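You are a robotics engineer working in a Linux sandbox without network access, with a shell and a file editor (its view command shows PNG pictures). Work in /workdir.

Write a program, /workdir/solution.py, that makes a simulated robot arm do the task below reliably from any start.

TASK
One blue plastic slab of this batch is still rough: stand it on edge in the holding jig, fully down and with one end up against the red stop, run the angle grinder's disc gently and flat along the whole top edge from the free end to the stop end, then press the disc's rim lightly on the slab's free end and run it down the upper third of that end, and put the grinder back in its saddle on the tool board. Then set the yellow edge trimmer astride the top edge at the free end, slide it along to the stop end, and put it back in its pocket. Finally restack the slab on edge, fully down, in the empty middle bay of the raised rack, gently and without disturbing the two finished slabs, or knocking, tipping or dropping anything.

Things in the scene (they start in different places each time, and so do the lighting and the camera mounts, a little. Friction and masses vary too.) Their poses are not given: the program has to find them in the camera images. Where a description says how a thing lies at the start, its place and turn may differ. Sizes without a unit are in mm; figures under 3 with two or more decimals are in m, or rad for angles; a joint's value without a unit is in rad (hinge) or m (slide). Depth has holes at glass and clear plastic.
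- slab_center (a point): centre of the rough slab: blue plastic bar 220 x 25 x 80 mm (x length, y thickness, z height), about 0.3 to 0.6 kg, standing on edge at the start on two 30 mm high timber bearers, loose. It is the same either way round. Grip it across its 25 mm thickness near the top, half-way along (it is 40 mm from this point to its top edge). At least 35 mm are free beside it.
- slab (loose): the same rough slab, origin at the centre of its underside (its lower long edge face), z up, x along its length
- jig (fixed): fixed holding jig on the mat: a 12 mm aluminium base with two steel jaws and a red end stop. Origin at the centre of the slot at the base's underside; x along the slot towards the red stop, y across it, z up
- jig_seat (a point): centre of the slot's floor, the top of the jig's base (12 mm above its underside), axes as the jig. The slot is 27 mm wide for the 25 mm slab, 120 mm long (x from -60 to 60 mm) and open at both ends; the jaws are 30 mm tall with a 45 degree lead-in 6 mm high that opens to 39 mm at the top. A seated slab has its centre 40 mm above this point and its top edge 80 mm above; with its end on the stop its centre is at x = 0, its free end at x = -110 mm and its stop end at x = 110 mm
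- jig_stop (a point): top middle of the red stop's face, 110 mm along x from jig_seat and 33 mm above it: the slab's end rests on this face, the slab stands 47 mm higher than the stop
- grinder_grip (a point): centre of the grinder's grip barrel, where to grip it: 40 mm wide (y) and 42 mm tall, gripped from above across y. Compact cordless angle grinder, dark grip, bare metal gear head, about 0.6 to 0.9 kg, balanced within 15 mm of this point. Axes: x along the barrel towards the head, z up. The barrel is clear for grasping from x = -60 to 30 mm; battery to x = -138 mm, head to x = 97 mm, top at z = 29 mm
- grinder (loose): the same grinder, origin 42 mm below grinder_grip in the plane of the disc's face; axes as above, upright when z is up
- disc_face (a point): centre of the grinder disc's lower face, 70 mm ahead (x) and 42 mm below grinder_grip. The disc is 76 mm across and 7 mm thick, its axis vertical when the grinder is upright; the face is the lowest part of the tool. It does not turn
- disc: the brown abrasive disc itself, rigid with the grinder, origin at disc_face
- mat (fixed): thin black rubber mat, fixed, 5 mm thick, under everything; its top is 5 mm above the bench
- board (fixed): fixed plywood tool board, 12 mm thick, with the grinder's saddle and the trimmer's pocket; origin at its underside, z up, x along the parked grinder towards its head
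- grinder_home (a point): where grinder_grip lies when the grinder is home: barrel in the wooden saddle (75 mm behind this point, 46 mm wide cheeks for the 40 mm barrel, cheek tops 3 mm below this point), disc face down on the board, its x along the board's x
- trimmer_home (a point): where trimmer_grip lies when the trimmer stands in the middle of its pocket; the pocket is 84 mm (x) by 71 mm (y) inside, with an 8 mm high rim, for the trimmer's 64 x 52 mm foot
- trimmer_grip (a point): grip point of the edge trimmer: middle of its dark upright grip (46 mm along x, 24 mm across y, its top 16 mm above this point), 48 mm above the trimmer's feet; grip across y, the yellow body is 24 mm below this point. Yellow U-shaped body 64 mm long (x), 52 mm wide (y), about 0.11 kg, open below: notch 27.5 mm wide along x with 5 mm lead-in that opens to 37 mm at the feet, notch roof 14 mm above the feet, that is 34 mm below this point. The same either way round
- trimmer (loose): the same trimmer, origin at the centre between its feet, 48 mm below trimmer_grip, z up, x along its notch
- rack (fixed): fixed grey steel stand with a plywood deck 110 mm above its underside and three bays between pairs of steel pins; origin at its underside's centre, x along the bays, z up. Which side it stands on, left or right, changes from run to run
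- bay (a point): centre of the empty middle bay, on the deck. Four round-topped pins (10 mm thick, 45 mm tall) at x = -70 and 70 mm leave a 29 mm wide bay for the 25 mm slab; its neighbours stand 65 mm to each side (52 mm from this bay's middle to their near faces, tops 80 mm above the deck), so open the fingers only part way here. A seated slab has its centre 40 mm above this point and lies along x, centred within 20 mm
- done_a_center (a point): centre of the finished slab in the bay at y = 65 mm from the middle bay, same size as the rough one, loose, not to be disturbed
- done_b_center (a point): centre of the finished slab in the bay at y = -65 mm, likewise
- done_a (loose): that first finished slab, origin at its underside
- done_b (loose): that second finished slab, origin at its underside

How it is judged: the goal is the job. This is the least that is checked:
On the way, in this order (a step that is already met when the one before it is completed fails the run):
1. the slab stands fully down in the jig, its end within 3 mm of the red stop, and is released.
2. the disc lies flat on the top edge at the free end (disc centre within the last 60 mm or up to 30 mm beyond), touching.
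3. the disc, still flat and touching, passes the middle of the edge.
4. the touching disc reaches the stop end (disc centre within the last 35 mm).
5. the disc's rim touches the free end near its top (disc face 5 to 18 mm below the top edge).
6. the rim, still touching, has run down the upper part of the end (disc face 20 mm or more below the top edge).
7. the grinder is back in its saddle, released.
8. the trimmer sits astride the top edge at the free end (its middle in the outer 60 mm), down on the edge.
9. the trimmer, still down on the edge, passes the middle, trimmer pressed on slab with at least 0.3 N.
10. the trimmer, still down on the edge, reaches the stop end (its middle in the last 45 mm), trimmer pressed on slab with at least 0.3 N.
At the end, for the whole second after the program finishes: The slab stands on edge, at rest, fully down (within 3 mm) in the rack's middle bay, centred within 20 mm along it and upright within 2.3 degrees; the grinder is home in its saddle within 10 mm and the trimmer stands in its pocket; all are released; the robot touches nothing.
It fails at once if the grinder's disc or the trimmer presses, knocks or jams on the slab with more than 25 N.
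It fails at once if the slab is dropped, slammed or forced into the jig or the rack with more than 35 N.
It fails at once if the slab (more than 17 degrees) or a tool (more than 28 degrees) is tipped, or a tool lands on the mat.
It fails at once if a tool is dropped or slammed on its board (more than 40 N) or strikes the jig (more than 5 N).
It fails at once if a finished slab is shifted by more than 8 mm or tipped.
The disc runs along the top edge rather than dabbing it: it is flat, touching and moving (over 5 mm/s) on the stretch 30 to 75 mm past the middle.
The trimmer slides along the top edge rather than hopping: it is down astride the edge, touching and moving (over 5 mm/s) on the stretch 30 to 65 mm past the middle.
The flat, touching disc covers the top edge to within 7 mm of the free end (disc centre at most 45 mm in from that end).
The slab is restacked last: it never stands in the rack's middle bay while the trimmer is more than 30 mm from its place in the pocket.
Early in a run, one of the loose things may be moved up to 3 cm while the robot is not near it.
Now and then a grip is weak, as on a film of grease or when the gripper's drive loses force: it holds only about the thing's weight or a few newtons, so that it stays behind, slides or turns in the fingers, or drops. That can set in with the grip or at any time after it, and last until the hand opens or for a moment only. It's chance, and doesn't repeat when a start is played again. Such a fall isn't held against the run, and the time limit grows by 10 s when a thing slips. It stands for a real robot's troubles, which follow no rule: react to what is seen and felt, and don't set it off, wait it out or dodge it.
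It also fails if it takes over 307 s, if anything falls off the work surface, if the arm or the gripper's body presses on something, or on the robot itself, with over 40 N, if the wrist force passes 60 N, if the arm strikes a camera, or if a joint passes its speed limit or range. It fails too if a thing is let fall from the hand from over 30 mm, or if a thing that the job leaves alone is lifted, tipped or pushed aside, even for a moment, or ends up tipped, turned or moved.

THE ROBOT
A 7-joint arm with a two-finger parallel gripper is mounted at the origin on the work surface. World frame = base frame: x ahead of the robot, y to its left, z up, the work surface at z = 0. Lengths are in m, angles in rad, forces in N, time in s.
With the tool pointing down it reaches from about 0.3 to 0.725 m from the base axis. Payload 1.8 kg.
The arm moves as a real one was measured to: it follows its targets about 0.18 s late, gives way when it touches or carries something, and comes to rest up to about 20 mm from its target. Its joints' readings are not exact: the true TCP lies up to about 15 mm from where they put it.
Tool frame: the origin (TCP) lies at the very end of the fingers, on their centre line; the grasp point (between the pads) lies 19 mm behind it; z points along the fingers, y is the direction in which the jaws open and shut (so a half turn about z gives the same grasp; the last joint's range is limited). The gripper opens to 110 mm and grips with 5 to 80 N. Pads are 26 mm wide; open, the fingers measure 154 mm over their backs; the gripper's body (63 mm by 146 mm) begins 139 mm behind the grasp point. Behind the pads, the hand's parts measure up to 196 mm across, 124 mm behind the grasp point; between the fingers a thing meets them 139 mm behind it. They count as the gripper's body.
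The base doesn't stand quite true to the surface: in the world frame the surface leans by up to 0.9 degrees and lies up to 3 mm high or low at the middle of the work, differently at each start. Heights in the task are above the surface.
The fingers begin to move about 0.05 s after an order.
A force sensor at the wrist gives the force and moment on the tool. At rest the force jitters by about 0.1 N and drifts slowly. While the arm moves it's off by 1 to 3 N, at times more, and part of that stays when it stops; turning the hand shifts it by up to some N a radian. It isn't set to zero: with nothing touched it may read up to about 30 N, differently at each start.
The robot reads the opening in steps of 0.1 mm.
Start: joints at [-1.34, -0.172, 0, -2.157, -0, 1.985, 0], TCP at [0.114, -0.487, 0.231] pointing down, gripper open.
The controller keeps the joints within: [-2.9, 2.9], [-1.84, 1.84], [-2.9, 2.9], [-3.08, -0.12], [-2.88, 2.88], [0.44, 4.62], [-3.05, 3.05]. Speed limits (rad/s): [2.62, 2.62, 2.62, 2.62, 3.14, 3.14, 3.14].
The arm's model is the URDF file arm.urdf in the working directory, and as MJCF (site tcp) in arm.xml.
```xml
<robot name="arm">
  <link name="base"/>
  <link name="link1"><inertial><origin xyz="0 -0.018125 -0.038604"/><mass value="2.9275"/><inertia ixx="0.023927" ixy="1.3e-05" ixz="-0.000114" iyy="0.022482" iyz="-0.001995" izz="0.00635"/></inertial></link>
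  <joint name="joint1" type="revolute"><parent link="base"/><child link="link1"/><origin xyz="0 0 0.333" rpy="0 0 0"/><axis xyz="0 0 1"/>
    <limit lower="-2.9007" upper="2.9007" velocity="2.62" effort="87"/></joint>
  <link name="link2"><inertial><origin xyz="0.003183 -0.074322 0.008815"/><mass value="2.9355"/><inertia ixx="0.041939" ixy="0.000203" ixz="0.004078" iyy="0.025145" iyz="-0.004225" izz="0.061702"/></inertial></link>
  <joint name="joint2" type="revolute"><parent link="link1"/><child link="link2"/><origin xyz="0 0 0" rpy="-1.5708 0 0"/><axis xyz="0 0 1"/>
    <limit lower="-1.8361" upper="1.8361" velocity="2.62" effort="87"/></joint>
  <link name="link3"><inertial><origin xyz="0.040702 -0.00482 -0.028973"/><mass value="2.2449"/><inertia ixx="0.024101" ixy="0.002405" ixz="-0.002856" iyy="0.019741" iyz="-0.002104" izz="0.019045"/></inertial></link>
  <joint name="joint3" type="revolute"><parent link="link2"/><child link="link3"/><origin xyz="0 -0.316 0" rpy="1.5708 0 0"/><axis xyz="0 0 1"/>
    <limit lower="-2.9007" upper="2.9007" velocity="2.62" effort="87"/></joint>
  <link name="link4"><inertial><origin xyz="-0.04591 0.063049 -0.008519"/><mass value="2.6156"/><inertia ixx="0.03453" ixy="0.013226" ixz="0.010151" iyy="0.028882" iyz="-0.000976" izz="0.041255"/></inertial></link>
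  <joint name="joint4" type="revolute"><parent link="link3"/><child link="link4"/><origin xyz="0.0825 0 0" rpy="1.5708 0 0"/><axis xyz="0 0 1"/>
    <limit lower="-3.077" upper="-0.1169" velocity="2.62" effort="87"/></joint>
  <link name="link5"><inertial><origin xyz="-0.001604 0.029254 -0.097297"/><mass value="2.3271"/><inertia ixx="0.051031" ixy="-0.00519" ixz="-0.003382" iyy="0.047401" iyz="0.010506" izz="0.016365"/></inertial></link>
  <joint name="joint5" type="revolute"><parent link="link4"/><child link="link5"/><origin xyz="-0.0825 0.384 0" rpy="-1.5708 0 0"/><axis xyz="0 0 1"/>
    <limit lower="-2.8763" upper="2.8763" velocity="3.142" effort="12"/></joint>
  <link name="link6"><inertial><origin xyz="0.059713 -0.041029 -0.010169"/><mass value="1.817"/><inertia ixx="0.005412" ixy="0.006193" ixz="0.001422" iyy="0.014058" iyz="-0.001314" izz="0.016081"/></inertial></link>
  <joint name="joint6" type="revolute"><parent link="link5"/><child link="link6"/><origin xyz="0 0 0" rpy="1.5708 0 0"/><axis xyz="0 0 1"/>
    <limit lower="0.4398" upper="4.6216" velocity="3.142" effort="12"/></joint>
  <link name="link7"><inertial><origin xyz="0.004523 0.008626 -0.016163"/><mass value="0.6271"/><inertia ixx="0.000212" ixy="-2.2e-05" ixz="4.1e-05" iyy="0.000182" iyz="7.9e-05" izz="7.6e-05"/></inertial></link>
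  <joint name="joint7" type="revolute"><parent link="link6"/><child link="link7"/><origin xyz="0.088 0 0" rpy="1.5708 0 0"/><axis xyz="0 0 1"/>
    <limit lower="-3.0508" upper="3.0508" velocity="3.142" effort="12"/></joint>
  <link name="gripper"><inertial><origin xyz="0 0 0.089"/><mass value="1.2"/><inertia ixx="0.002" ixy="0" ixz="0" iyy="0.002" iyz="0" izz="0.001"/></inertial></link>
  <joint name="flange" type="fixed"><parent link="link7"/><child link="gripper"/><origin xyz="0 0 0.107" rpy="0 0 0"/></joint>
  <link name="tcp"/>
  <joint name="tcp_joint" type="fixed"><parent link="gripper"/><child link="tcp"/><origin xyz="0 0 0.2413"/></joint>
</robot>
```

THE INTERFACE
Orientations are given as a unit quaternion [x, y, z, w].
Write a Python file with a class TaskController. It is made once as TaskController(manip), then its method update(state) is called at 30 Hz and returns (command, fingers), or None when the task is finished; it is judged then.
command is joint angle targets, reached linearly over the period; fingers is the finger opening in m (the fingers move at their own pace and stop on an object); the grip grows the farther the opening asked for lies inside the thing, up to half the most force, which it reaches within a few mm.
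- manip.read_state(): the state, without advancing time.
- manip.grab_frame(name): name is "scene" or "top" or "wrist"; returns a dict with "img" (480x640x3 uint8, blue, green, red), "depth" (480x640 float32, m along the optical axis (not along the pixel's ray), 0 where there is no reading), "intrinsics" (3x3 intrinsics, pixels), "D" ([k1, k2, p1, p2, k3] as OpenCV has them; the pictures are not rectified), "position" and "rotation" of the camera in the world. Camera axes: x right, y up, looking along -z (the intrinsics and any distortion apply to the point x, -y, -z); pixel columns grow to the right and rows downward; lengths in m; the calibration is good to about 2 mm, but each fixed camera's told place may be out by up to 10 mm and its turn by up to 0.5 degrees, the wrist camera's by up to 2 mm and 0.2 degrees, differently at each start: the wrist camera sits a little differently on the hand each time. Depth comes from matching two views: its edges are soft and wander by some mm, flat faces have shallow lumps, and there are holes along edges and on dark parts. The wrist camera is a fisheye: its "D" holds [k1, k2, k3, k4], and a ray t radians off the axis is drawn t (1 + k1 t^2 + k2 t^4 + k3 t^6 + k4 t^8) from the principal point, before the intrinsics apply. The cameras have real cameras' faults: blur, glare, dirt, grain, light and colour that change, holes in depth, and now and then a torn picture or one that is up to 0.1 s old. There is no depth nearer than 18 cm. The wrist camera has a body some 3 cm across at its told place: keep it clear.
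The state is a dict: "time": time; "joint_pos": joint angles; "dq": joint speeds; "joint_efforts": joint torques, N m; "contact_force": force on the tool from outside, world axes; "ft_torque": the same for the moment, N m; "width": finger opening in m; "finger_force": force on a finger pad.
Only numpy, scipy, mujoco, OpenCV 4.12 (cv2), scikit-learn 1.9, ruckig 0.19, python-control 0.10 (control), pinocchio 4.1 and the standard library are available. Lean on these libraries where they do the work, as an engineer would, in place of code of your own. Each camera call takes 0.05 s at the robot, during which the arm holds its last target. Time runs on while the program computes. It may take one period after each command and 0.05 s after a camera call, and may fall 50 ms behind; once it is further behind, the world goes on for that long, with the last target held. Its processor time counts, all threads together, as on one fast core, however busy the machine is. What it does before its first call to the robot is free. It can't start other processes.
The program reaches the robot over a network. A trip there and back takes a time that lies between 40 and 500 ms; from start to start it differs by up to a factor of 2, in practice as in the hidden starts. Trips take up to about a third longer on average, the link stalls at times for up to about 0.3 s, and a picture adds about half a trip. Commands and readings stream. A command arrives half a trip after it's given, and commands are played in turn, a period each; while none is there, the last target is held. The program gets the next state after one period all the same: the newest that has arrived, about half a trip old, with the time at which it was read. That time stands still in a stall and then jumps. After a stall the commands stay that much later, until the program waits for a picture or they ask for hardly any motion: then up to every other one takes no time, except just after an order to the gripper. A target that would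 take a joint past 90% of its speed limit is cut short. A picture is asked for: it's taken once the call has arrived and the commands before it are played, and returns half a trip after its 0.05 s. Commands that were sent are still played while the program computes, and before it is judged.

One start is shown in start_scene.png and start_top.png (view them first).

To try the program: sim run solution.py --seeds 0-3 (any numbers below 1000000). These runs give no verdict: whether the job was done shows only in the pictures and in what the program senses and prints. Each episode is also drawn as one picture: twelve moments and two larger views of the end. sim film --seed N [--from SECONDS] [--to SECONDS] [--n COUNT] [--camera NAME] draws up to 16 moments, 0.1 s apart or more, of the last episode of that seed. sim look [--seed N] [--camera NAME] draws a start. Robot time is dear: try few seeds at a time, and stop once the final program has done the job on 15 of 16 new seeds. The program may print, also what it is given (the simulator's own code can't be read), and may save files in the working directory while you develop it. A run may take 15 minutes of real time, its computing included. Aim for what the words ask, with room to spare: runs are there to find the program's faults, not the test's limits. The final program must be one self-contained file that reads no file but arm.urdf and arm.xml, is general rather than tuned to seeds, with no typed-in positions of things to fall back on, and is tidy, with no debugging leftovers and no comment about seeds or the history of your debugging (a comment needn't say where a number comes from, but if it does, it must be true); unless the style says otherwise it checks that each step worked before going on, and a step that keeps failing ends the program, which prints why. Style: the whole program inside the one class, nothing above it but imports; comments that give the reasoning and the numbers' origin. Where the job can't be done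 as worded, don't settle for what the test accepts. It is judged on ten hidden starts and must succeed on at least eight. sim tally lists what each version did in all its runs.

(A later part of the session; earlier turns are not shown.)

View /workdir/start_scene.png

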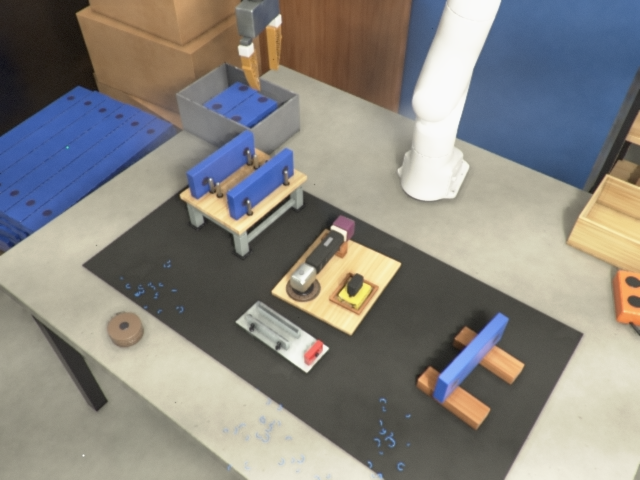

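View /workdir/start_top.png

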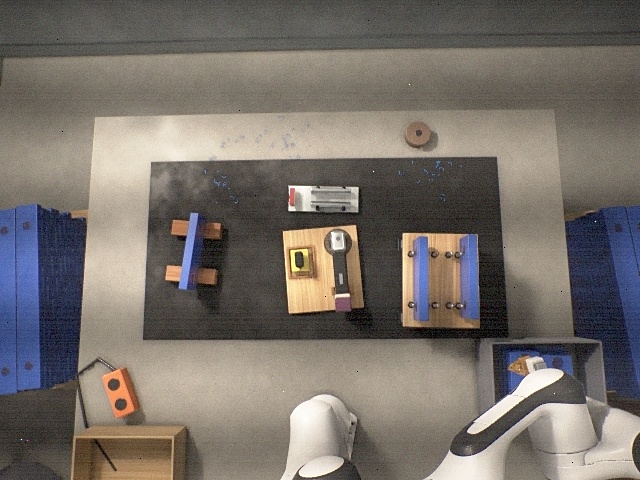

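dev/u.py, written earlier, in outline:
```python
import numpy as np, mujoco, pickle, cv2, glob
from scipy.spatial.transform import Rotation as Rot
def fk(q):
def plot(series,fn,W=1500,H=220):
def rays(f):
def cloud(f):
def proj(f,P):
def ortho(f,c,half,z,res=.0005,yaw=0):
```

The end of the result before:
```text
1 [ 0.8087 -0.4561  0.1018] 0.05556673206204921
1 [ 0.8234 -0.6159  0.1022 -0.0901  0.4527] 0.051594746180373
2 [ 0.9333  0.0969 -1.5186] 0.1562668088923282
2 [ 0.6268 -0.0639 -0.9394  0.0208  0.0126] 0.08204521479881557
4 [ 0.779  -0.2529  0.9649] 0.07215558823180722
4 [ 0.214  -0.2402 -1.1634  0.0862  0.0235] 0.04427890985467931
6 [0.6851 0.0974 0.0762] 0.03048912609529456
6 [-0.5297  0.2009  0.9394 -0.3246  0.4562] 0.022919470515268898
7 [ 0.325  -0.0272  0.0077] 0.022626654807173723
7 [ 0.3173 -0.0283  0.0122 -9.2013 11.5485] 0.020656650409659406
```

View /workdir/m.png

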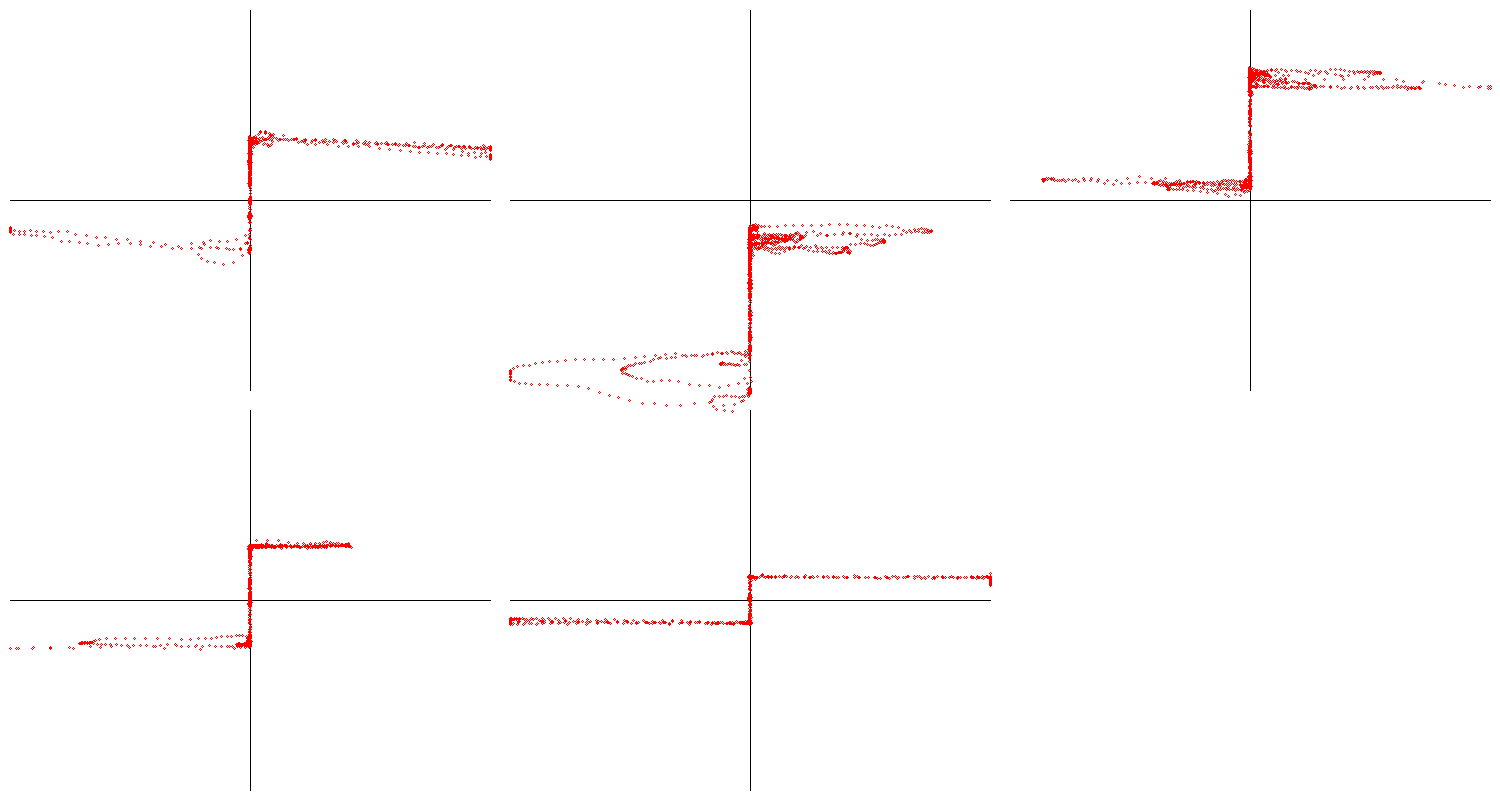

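```bash
cd /workdir; cat > dev/core.py <<'E'
import collections
import numpy as np, mujoco
from scipy.spatial.transform import Rotation
class Core:
    DT = 1/30
    K_JOINT = np.diag([40., 30, 50, 25, 35, 25, 10])
    D_JOINT = np.diag([4., 6, 5, 5, 3, 2, 1])
    K_TOOL = np.diag([400., 400, 400, 15, 15, 15])
    D_TOOL = np.diag([37., 37, 37, 2, 2, 2])
    FRICTION = np.array([.8, .9, .7, .8, .6, .65, .32])
    def __init__(self, manip):
        self.manip = manip
        self.model = mujoco.MjModel.from_xml_path('arm.xml'); self.data = mujoco.MjData(self.model)
        self.state = manip.read_state()
        self.q_ref = np.array(self.state['joint_pos']); self.dq_ref = np.zeros(7)
        self.p_ref, self.R_ref, _ = self.kinematics(self.q_ref)
        self.history = collections.deque([self.q_ref] * 12, 12)
        self.states = collections.deque([self.state] * 12, 12)
        self.payload = np.zeros(6); self.push = np.zeros(6); self.yielding = None
        self.drive = np.r_[self.FRICTION, np.zeros(7), 0.]
        self.drive_cov = np.diag(np.r_[(.3 * self.FRICTION) ** 2, [.1 ** 2] * 7, .04 ** 2])
        self.lean = np.zeros(7); self.trim=np.zeros(7); self.learning=True
        self.opening = .11; self.job = self.run()
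    def kinematics(self, q):
        self.data.qpos[:] = q
        mujoco.mj_kinematics(self.model, self.data); mujoco.mj_comPos(self.model, self.data)
        J = np.zeros((6, 7)); mujoco.mj_jacSite(self.model, self.data, J[:3], J[3:], 0)
        return self.data.site_xpos[0].copy(), self.data.site_xmat[0].reshape(3, 3).copy(), J
    def inverse_dynamics(self, q, dq=0., ddq=0.):
        self.data.qpos[:], self.data.qvel[:], self.data.qacc[:] = q, dq, ddq
        mujoco.mj_inverse(self.model, self.data)
        return self.data.qfrc_inverse.copy()
    @staticmethod
    def joint_step(J, twist):
        return np.insert(np.linalg.solve(np.delete(J, 2, 1), twist), 2, 0.)
    def solve_ik(self, p, R, q):
        for _ in range(30):
            p_now, R_now, J = self.kinematics(q)
            error = np.r_[p - p_now, Rotation.from_matrix(R @ R_now.T).as_rotvec()]
            if np.abs(error).max() < 1e-6: break
            step = self.joint_step(J, error)
            q = q + step / max(1., np.abs(step).max() / .3)
        return q, J
    def learn_drive(self):
        a, b, c = list(self.states)[-3:]
        span = c['time'] - a['time']
        if not .05 < span < .085: return
        ddq = (c['dq'] - a['dq']) / span
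        J = self.kinematics(b['joint_pos'])[2]
        extra = b['joint_efforts'] - self.inverse_dynamics(b['joint_pos'], b['dq'], ddq) + J.T @ self.payload
        sliding = (np.abs(b['dq']) > .015) & (a['dq'] * b['dq'] > 0) & (c['dq'] * b['dq'] > 0) & (np.abs(ddq)<1.5)
        H = np.c_[np.diag(np.sign(b['dq'])), np.eye(7), self.inverse_dynamics(b['joint_pos'])][sliding]
        P = self.drive_cov + np.diag(np.r_[[.004**2]*7, [.01**2]*7, 0])
        gain = P @ H.T @ np.linalg.inv(H @ P @ H.T + np.diag((.12+.5*np.abs(b['dq'][sliding]))**2))
        self.drive = self.drive + gain @ np.clip(extra[sliding] - H @ self.drive,-1,1)
        self.drive_cov = P - gain @ H @ P
    P=dict(v0=.004,e0=.0015,share=.95,ki=1.,dz=.001)
    def servo(self, fresh):
        P=self.P
        q, J = self.solve_ik(self.p_ref, self.R_ref, self.q_ref)
        dq = (q - self.q_ref) / self.DT; ddq = (dq - self.dq_ref) / self.DT
        self.q_ref, self.dq_ref = q, dq
        self.history.append(q)
        past = np.array(self.history)[:-3]
        past = (past[:-1,None] + np.linspace(0,1,6)[:,None]*np.diff(past,axis=0)[:,None]).reshape(-1,7) - self.state['joint_pos']
        error = past[np.argmin(np.linalg.norm(past, axis=1))]
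        if self.yielding is not None:
            error = error - self.joint_step(J, self.yielding @ J @ error)
        K = self.K_JOINT + J.T @ self.K_TOOL @ J
        D = self.D_JOINT + J.T @ self.D_TOOL @ J
        self.lean = np.clip(dq / P['v0'] + np.clip(error / P['e0'],-1.5,1.5), -1, 1)
        if fresh and np.abs(dq).max()<.15:
            big = np.clip(error - np.clip(error, -P['dz'], P['dz']),-.005,.005)
            self.trim += self.DT * (P['ki']*K @ big)
        self.trim *= 1-self.DT/P.get('leak',3.)
        gravity = self.inverse_dynamics(q)
        torque = (D @ dq + self.inverse_dynamics(q, dq, ddq) - gravity + P['share']*self.drive[:7] * self.lean + self.drive[7:14]
                  + self.drive[14] * gravity + self.trim + J.T @ (self.push - self.payload))
        return q + np.linalg.solve(K, torque)
    def update(self, state):
        fresh = state['time'] > self.state['time']
        self.state = state
        if fresh:
            self.states.append(state)
            if self.learning: self.learn_drive()
        try: next(self.job)
        except StopIteration: return None
        return self.servo(fresh), self.opening
    def move(self, p, R, speed=.25):
        p0, R0 = self.p_ref, self.R_ref
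        turn = Rotation.from_matrix(R @ R0.T).as_rotvec(); d=np.linalg.norm(p-p0); a=np.linalg.norm(turn)
        T = max(1.875*d/speed, np.sqrt(5.8*d/.8), 1.875*a/1.5, np.sqrt(5.8*a/4), .3)
        for u in np.linspace(0, 1, int(T / self.DT) + 2)[1:]:
            s = u ** 3 * (10 - 15 * u + 6 * u * u)
            self.p_ref = p0 + s * (p - p0); self.R_ref = Rotation.from_rotvec(s * turn).as_matrix() @ R0
            yield
    def wait(self,T):
        for _ in range(round(T/self.DT)): yield
E
cat > dev/armsim.py <<'E'
import sys
from u import *
from core import Core
class Arm:
    def __init__(s,seed,delay):
        r=np.random.default_rng(seed); s.r=r
        s.M=mujoco.MjModel.from_xml_path('arm.xml'); s.M.opt.timestep=1/600; s.M.opt.integrator=3
        s.M.dof_frictionloss[:]=Core.FRICTION*r.uniform(.7,1.3,7); s.M.body_mass[:]*=1+r.uniform(-.05,.05)
        s.M.dof_solimp[:]=[.9999,.9999,.001,.5,2]; s.M.dof_solref[:]=[.004,1]; s.M.opt.noslip_iterations=3
        s.D=mujoco.MjData(s.M); s.D.qpos[:]=[-1.34,-.172,0,-2.157,0,1.985,0]; s.n=delay
        s.cmds=[s.D.qpos.copy()]*(delay+1); s.tau=np.zeros(7); s.off=r.normal(0,.06,7)*[1,1,1,1,.3,.3,.2]
    def read_state(s): return dict(time=s.D.time,joint_pos=s.D.qpos.copy(),dq=s.D.qvel+s.r.normal(0,.0015,7),joint_efforts=s.tau+s.off+s.r.normal(0,.01,7))
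    def step(s,c):
        s.cmds.append(c); a,b=s.cmds[-s.n-1],s.cmds[-s.n]; J=np.zeros((6,7))
        for i in range(20):
            if i%2==0:
                D.qpos[:]=s.D.qpos; D.qvel[:]=s.D.qvel; mujoco.mj_forward(M,D); mujoco.mj_jacSite(M,D,J[:3],J[3:],0)
                s.tau=(Core.K_JOINT+J.T@Core.K_TOOL@J)@(a+(b-a)*(i+1)/20-s.D.qpos)-(Core.D_JOINT+J.T@Core.D_TOOL@J)@s.D.qvel+D.qfrc_bias
            s.D.qfrc_applied[:]=s.tau; mujoco.mj_step(s.M,s.D)
dn=lambda y,t=(0,0):Rot.from_rotvec([*t,0]).as_matrix()@Rot.from_euler('z',y).as_matrix()@np.diag([1,-1,-1.])
class T(Core):
    def err(s):
        p,R=fk(s.state['joint_pos']); return np.r_[(p-s.p_ref)*1e3,Rot.from_matrix(R@s.R_ref.T).as_rotvec(degrees=True)]
    def run(s):
        s.E=[]; s.E2=[]; s.slow=[]
        for p,y in [([.114,-.487,.3],-1.34),([.42,-.33,.3],0),([.66,.05,.2],1.5),([.45,.3,.18],.2),([.42,0,.15],0),([.66,-.1,.15],1.4)]:
            R=dn(y,s.manip.r.normal(0,.015,2)); yield from s.move(np.array(p),R); yield from s.wait(.6); s.E.append(s.err())
            yield from s.move(s.p_ref+s.manip.r.normal(0,.005,3),dn(y+.02,s.manip.r.normal(0,.015,2))); yield from s.wait(.6); s.E2.append(s.err())
            for i in range(60):
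                s.p_ref=s.p_ref-[0,0,.001*min(1,i/6)]; yield
                s.slow.append(s.err())
def trial(P,show=False):
    E=[];E2=[];S=[]
    for seed in range(4):
        a=Arm(seed,5+seed); T.P=P; c=T(a); L=[]
        while True:
            o=c.update(a.read_state())
            if o is None: break
            a.step(o[0]); L.append((a.D.time,*(fk(a.D.qpos)[0]-fk(c.history[-a.n])[0])*1e3,*(a.D.qpos-c.history[-a.n])*1e3))
        E+=c.E[1:];E2+=c.E2[1:];S+=c.slow[60:]
    rms=lambda x:np.sqrt(np.mean(np.square(x),0)).round(2)
    print(P,'\n',rms(E),rms(E2),rms(S))
    if show:
        L=np.array(L); plot([('xyz',L[:,0],list(L[:,1:4].T.clip(-6,6))),('q',L[:,0],list(L[:,4:].T.clip(-15,15)))],'m.png',H=350); print(c.drive,a.M.dof_frictionloss)
if __name__=='__main__':
  B=Core.P
  trial(B,True)
  for d in [dict(ki=0),dict(share=.85),dict(share=1.02),dict(e0=.0007),dict(e0=.003),dict(ki=2),dict(v0=.01)]: trial({**B,**d})
E
time python dev/armsim.py
```

View /workdir/m.png

```text
{'v0': 0.004, 'e0': 0.0015, 'share': 0.95, 'ki': 1.0, 'dz': 0.001} 
 [0.29 0.21 0.19 0.04 0.03 0.05] [0.36 0.26 0.4  0.04 0.06 0.03] [0.24 0.32 5.47 0.03 0.03 0.04]
[ 0.6204  0.7633  0.7     0.8332  0.4611  0.6243  0.3182 -0.035   0.121   0.      0.009   0.0079 -0.0085 -0.0117 -0.036 ] [0.6011 0.7579 0.8265 0.8394 0.4539 0.6239 0.316 ]
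{'v0': 0.004, 'e0': 0.0015, 'share': 0.95, 'ki': 0, 'dz': 0.001} 
 [0.29 0.21 0.33 0.04 0.04 0.05] [0.39 0.27 0.52 0.04 0.06 0.04] [0.23 0.31 5.32 0.04 0.05 0.04]
{'v0': 0.004, 'e0': 0.0015, 'share': 0.85, 'ki': 1.0, 'dz': 0.001} 
 [0.55 0.45 0.25 0.06 0.06 0.07] [0.36 0.31 0.46 0.05 0.06 0.06] [0.31 0.32 5.96 0.06 0.07 0.05]
{'v0': 0.004, 'e0': 0.0015, 'share': 1.02, 'ki': 1.0, 'dz': 0.001} 
 [0.2  0.16 0.24 0.03 0.03 0.05] [0.38 0.29 0.43 0.03 0.06 0.03] [0.24 0.33 5.11 0.04 0.03 0.05]
{'v0': 0.004, 'e0': 0.0007, 'share': 0.95, 'ki': 1.0, 'dz': 0.001} 
 [0.28 0.19 0.18 0.03 0.03 0.03] [0.34 0.23 0.36 0.03 0.05 0.03] [0.21 0.25 5.47 0.03 0.03 0.04]
{'v0': 0.004, 'e0': 0.003, 'share': 0.95, 'ki': 1.0, 'dz': 0.001} 
 [0.29 0.28 0.19 0.05 0.04 0.05] [0.45 0.33 0.47 0.05 0.07 0.05] [0.26 0.41 5.47 0.04 0.04 0.05]
{'v0': 0.004, 'e0': 0.0015, 'share': 0.95, 'ki': 2, 'dz': 0.001} 
 [0.27 0.22 0.18 0.04 0.03 0.05] [0.37 0.27 0.37 0.04 0.05 0.03] [0.31 0.33 5.57 0.03 0.04 0.04]
{'v0': 0.01, 'e0': 0.0015, 'share': 0.95, 'ki': 1.0, 'dz': 0.001} 
 [0.33 0.27 0.22 0.04 0.03 0.05] [0.35 0.27 0.37 0.04 0.05 0.03] [0.24 0.29 5.52 0.04 0.03 0.04]

real	1m3.099s
user	1m2.562s
sys	0m0.296s
```

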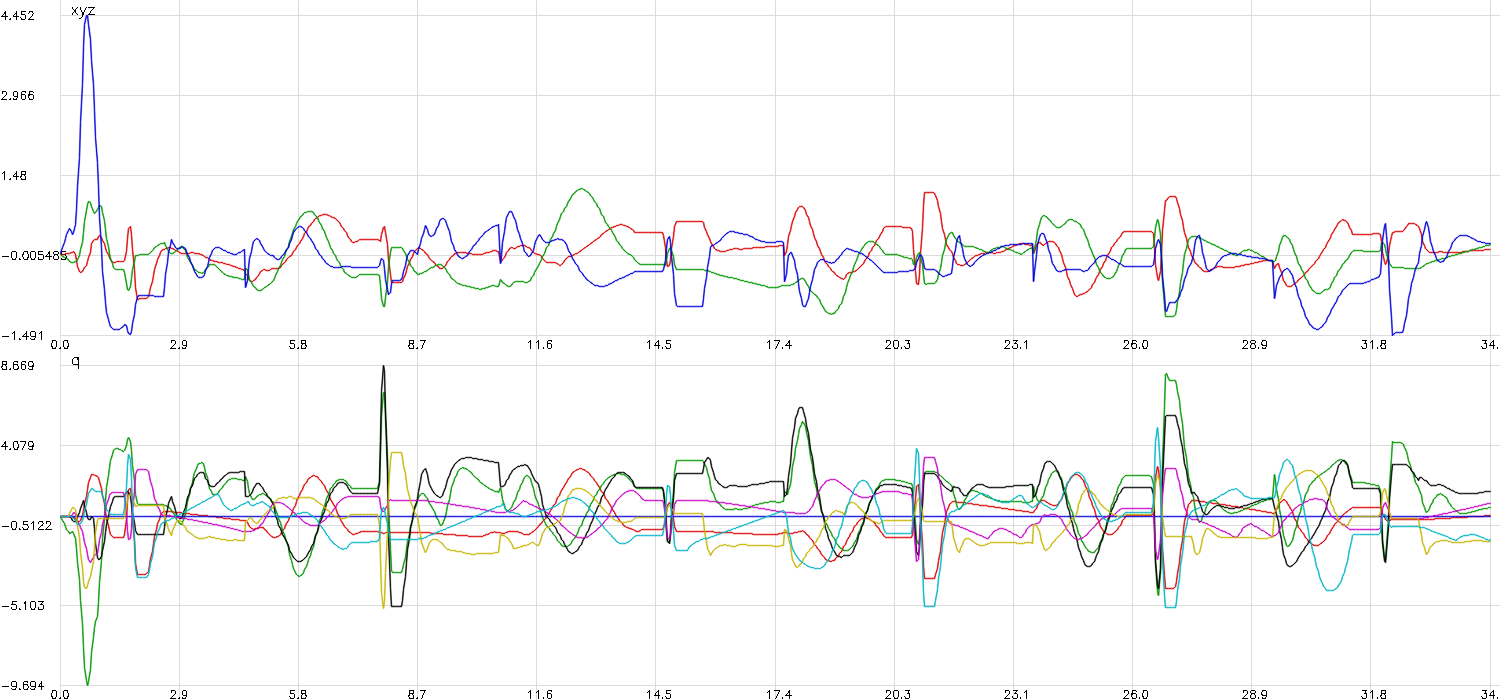

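```bash
cd /workdir; cat >> dev/u.py <<'E'
def level(f,c=(.5,0),rad=.3):
    P=cloud(f)[f['depth']>0]; P=P[(np.hypot(P[:,0]-c[0],P[:,1]-c[1])<rad)&(abs(P[:,2])<.035)&(P[:,0]>.27)&(P[:,0]<.78)]; A=np.c_[P[:,:2]-c,np.ones(len(P))]
    k=P[:,2]<np.percentile(P[:,2],70)
    for s in (.006,.004,.003,.002,.002,.002):
        x=np.linalg.lstsq(A[k],P[k,2],rcond=None)[0]; k=abs(P[:,2]-A@x)<s
    n=np.array([-x[0],-x[1],1]); n/=np.linalg.norm(n); R=Rot.align_vectors([n],[[0,0,1]])[0]
    g=dict(f); g['position']=R.inv().apply(f['position']-np.array([*c,x[2]]))+[*c,0]; g['rotation']=(R.inv()*Rot.from_quat(f['rotation'])).as_quat(); return g
def grid(im,half,res,step=.02):
    im=im.copy()
    for g in np.arange(-np.floor(half/step)*step,half,step):
        p=int(round((g+half)/res)); o=im.copy(); cv2.line(o,(p,0),(p,im.shape[0]),(255,255,255)); cv2.line(o,(0,p),(im.shape[0],p),(255,255,255)); im=cv2.addWeighted(im,.7,o,.3,0)
        cv2.putText(im,'%d'%round(g*1e3),(p-8,10),0,.35,(255,255,255)); cv2.putText(im,'%d'%round(-g*1e3),(0,p),0,.35,(255,255,255))
    return im
E
cat > dev/a6.py <<'E'
from u import *
log,fr=pickle.load(open(glob.glob('data/p1*')[0],'rb'))
W=[f for f in fr if f['name']=='wrist']
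o=[]
for f,c,z,h,y in [(W[3],(.4555,.009),.012,.09,-3.8),(W[5],(.691,.086),.012,.05,99.5),(W[8],(.492,.369),.11,.2,-2.5)]:
    f=level(f,c); y=np.radians(y)
    o.append(np.hstack([grid(ortho(f,c,.18,z,yaw=y),.18,.0005),grid(hmap(f,c,.18,0,h,yaw=y),.18,.0005)]))
cv2.imwrite('m.png',np.vstack(o[:2]));cv2.imwrite('m2.png',o[2])
f=level(W[3],(.4555,.009)); P=(cloud(f)[f['depth']>0]-[.4555,.009,0])@Rot.from_euler('z',-3.8,degrees=True).as_matrix()*1e3
for x in range(-150,120,10): k=(abs(P[:,0]-x)<3)&(abs(P[:,1])<12); print(x,np.median(P[k,2]).round(1),end='; ')
print()
for x in (-125,-75,-20,70):
  for y in range(-42,44,4): k=(abs(P[:,0]-x)<8)&(abs(P[:,1]-y)<1.5); print(np.median(P[k,2]).round(),end=' ')
  print()
E
python dev/a6.py 2>/dev/null
```

View /workdir/m.png

View /workdir/m2.png

```text
-150 nan; -140 57.3; -130 72.8; -120 82.9; -110 83.0; -100 83.1; -90 80.9; -80 78.2; -70 75.1; -60 75.1; -50 75.2; -40 75.8; -30 76.0; -20 75.6; -10 75.1; 0 75.1; 10 75.0; 20 75.2; 30 75.1; 40 73.7; 50 70.8; 60 74.1; 70 74.2; 80 74.8; 90 74.3; 100 72.8; 110 55.5; 
12.0 11.0 12.0 2.0 1.0 67.0 82.0 82.0 83.0 83.0 83.0 83.0 83.0 82.0 82.0 81.0 71.0 57.0 nan 23.0 10.0 1.0 
12.0 12.0 12.0 51.0 51.0 44.0 74.0 75.0 76.0 76.0 76.0 76.0 75.0 76.0 75.0 74.0 57.0 51.0 50.0 47.0 157.0 14.0 
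12.0 12.0 12.0 12.0 12.0 12.0 70.0 74.0 75.0 75.0 77.0 77.0 75.0 75.0 74.0 71.0 57.0 35.0 17.0 12.0 12.0 11.0 
13.0 13.0 19.0 20.0 20.0 56.0 71.0 73.0 74.0 74.0 74.0 74.0 74.0 74.0 73.0 71.0 63.0 39.0 26.0 19.0 13.0 12.0
```

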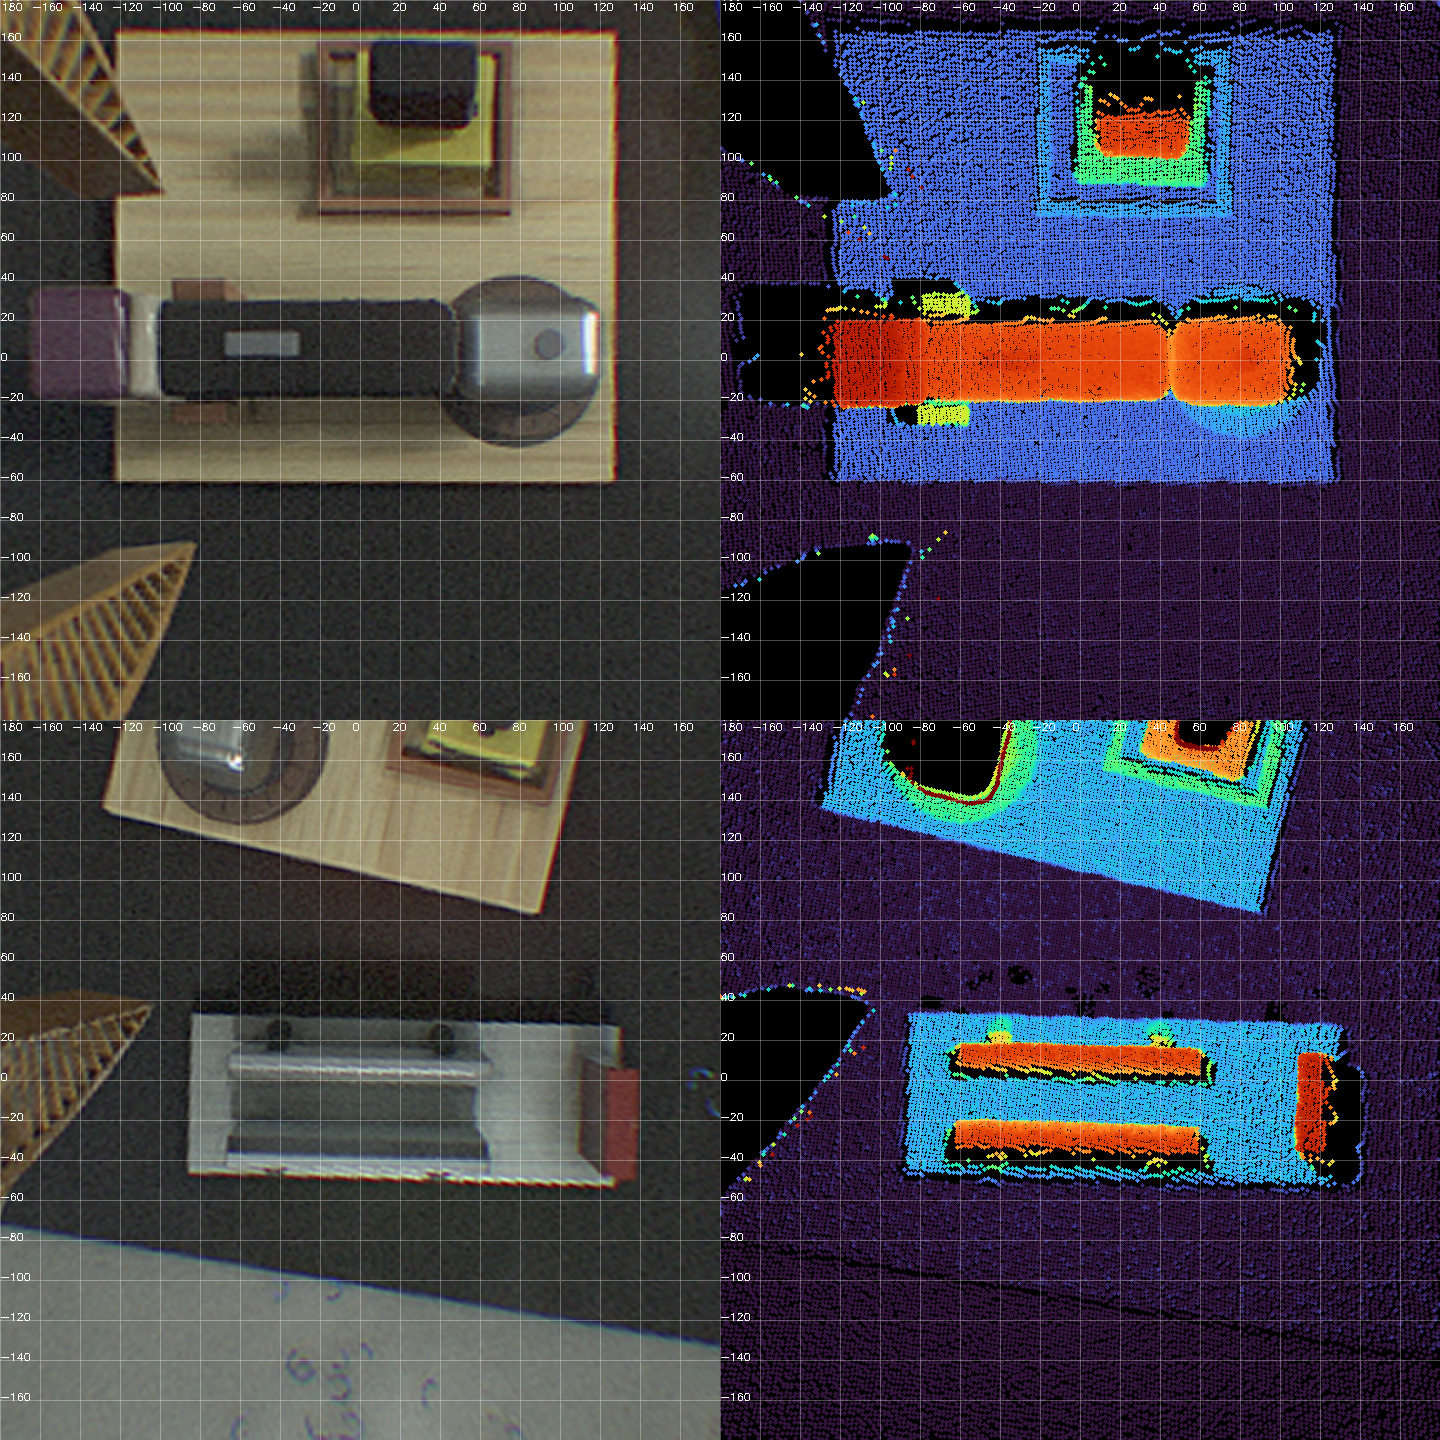

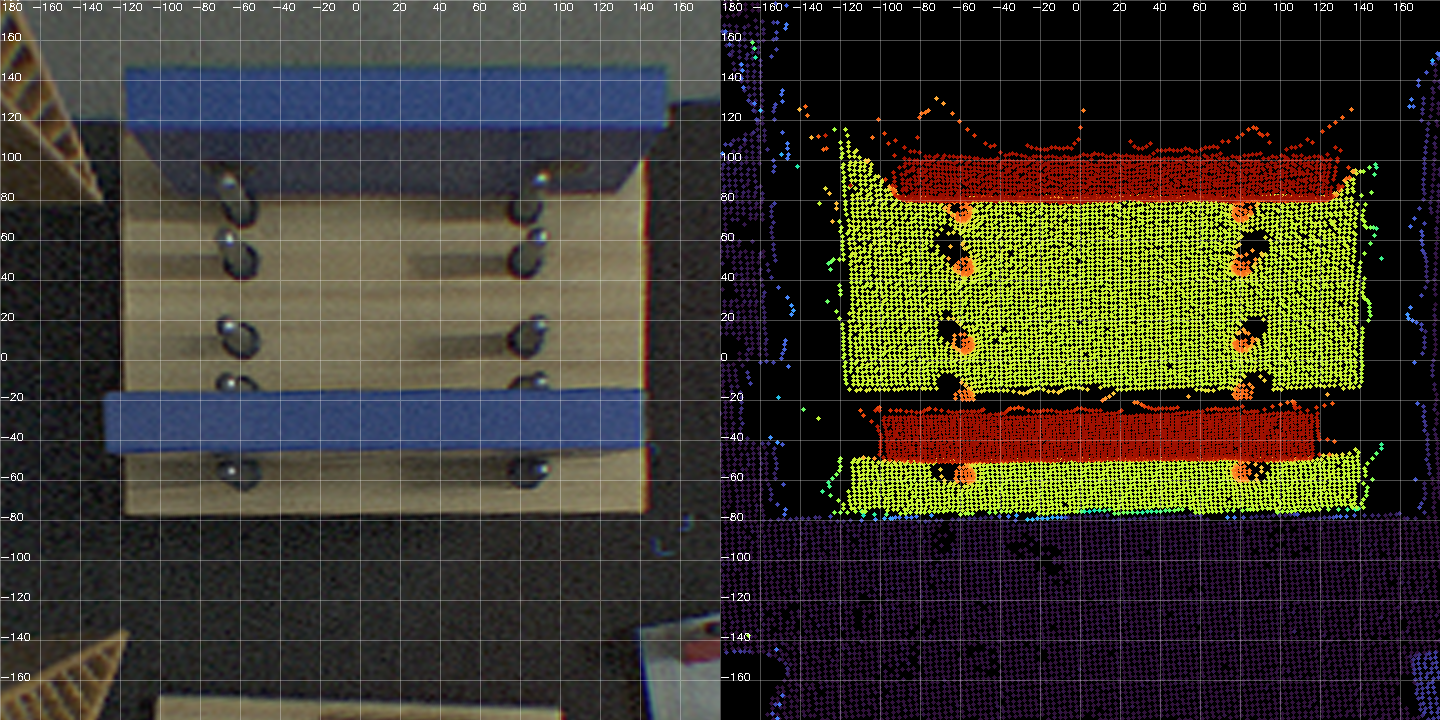

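```bash
cd /workdir; cat > dev/probe2.py <<'E'
import pickle,time,numpy as np
class TaskController:
    def __init__(s,m): s.m=m
    def update(s,st):
        fr=[];ts=[st['time']]
        for n in ('top','scene','wrist'):
            f=s.m.grab_frame(n); f['name']=n; f['st']=s.m.read_state(); fr.append(f); ts.append(f['st']['time'])
        print(np.diff(ts),st['contact_force'],st['joint_pos'][1])
        pickle.dump(fr,open('data/p2_%d.pkl'%time.time_ns(),'wb'))
E
sim run dev/probe2.py --seeds 2-13 | grep -v -e peaks -e printed -e drawn
cat > dev/a7.py <<'E'
from u import *
o=[]
for fn in sorted(glob.glob('data/p2*')):
    t,s,w=pickle.load(open(fn,'rb'))
    p,R=fk(w['st']['joint_pos']); print(R.T@(w['position']-p)*1e3,Rot.from_matrix(R.T@Rot.from_quat(w['rotation']).as_matrix()).as_euler('xyz',degrees=True),t['position'])
    f=level(t,(.5,0),.6); P=cloud(f)[...,2]; a=cv2.applyColorMap(np.clip(P/.12*255,0,255).astype(np.uint8),cv2.COLORMAP_TURBO); a[f['depth']==0]=0
    o.append(np.hstack([t['img'][130:370,100:560],a[130:370,100:560]]))
cv2.imwrite('m.png',np.hstack([np.vstack(o[:6]),np.vstack(o[6:])]))
E
python dev/a7.py
```

View /workdir/m.png

```text
seed 2: ran (1.79 s)
    [0.1167 0.1666 0.175 ] [ -0.28554384  -2.6875031  -10.59614109] -0.1680521315728593
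seed 3: ran (1.98 s)
    [0.1667 0.225  0.2333] [ 3.4746647  -0.02004219  0.31263195] -0.16808343590014857
seed 4: ran (1.98 s)
    [0.1667 0.2333 0.225 ] [-8.64077296 -0.71717417 -2.61687856] -0.16808507187758653
seed 5: ran (1.97 s)
    [0.1667 0.225  0.2166] [ 1.69887923 -8.67760258 -1.69260062] -0.16804618788513523
seed 6: ran (1.93 s)
    [0.1583 0.2167 0.2083] [-3.86063531  9.80438453  1.09367977] -0.16807121108130238
seed 7: ran (1.91 s)
    [0.15   0.2083 0.2   ] [ 2.05881284 -6.88740042  0.76592266] -0.1680499598795696
seed 8: ran (1.78 s)
    [0.1333 0.1584 0.1583] [-0.14522385  0.37053181  6.21602145] -0.16808658495207776
seed 9: ran (1.88 s)
    [0.1417 0.2    0.2   ] [-3.83882017 -2.56787283 -5.48080625] -0.1680985238155238
seed 10: ran (1.85 s)
    [0.1417 0.175  0.1916] [ 2.46415737 12.76477343  7.43882399] -0.16805149170678013
seed 11: ran (1.92 s)
    [0.1583 0.2084 0.2083] [-5.75488089  3.67092768 -4.39262827] -0.16810562470777965
seed 12: ran (1.73 s)
    [0.1167 0.1416 0.1417] [ 2.99109381  9.59123235 -2.45245777] -0.16811372827693022
seed 13: ran (1.82 s)
    [0.1333 0.175  0.175 ] [-1.83344748 16.82479904  4.75955612] -0.16806550816404245
12 run
[  79.9785   22.8793 -221.8917] [166.0593   0.0158  89.9624] [ 0.3426 -0.0147  1.3481]
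[  79.9805   22.882  -221.8857] [166.059    0.0159  89.9623] [ 0.3455 -0.0072  1.3542]
[  79.982    22.8851 -221.8859] [166.059    0.0158  89.9628] [ 0.3486 -0.0149  1.3322]
[  79.9778   22.8802 -221.8868] [166.059    0.0161  89.962 ] [ 0.3496 -0.017   1.3477]
[  79.9797   22.8818 -221.8865] [166.059    0.0158  89.9624] [ 0.3876 -0.0262  1.342 ]
[  79.9786   22.8833 -221.8936] [166.06     0.0159  89.9626] [ 0.3231 -0.0348  1.3274]
[  79.9801   22.8873 -221.8881] [166.0592   0.0156  89.9631] [0.3638 0.0001 1.3507]
[  79.9818   22.8796 -221.8877] [166.0594   0.0159  89.9619] [ 0.3747 -0.0007  1.344 ]
[  79.9775   22.8846 -221.8869] [166.0588   0.016   89.9621] [ 0.3883 -0.0266  1.356 ]
[  79.9805   22.8807 -221.8877] [166.0594   0.016   89.962 ] [ 0.3342 -0.0102  1.3516]
[  79.9801   22.8815 -221.8894] [166.0592   0.0159  89.9624] [0.3405 0.0099 1.3352]
[  79.9814   22.8852 -221.89  ] [166.0593   0.0159  89.9625] [ 0.3841 -0.016   1.3541]
```

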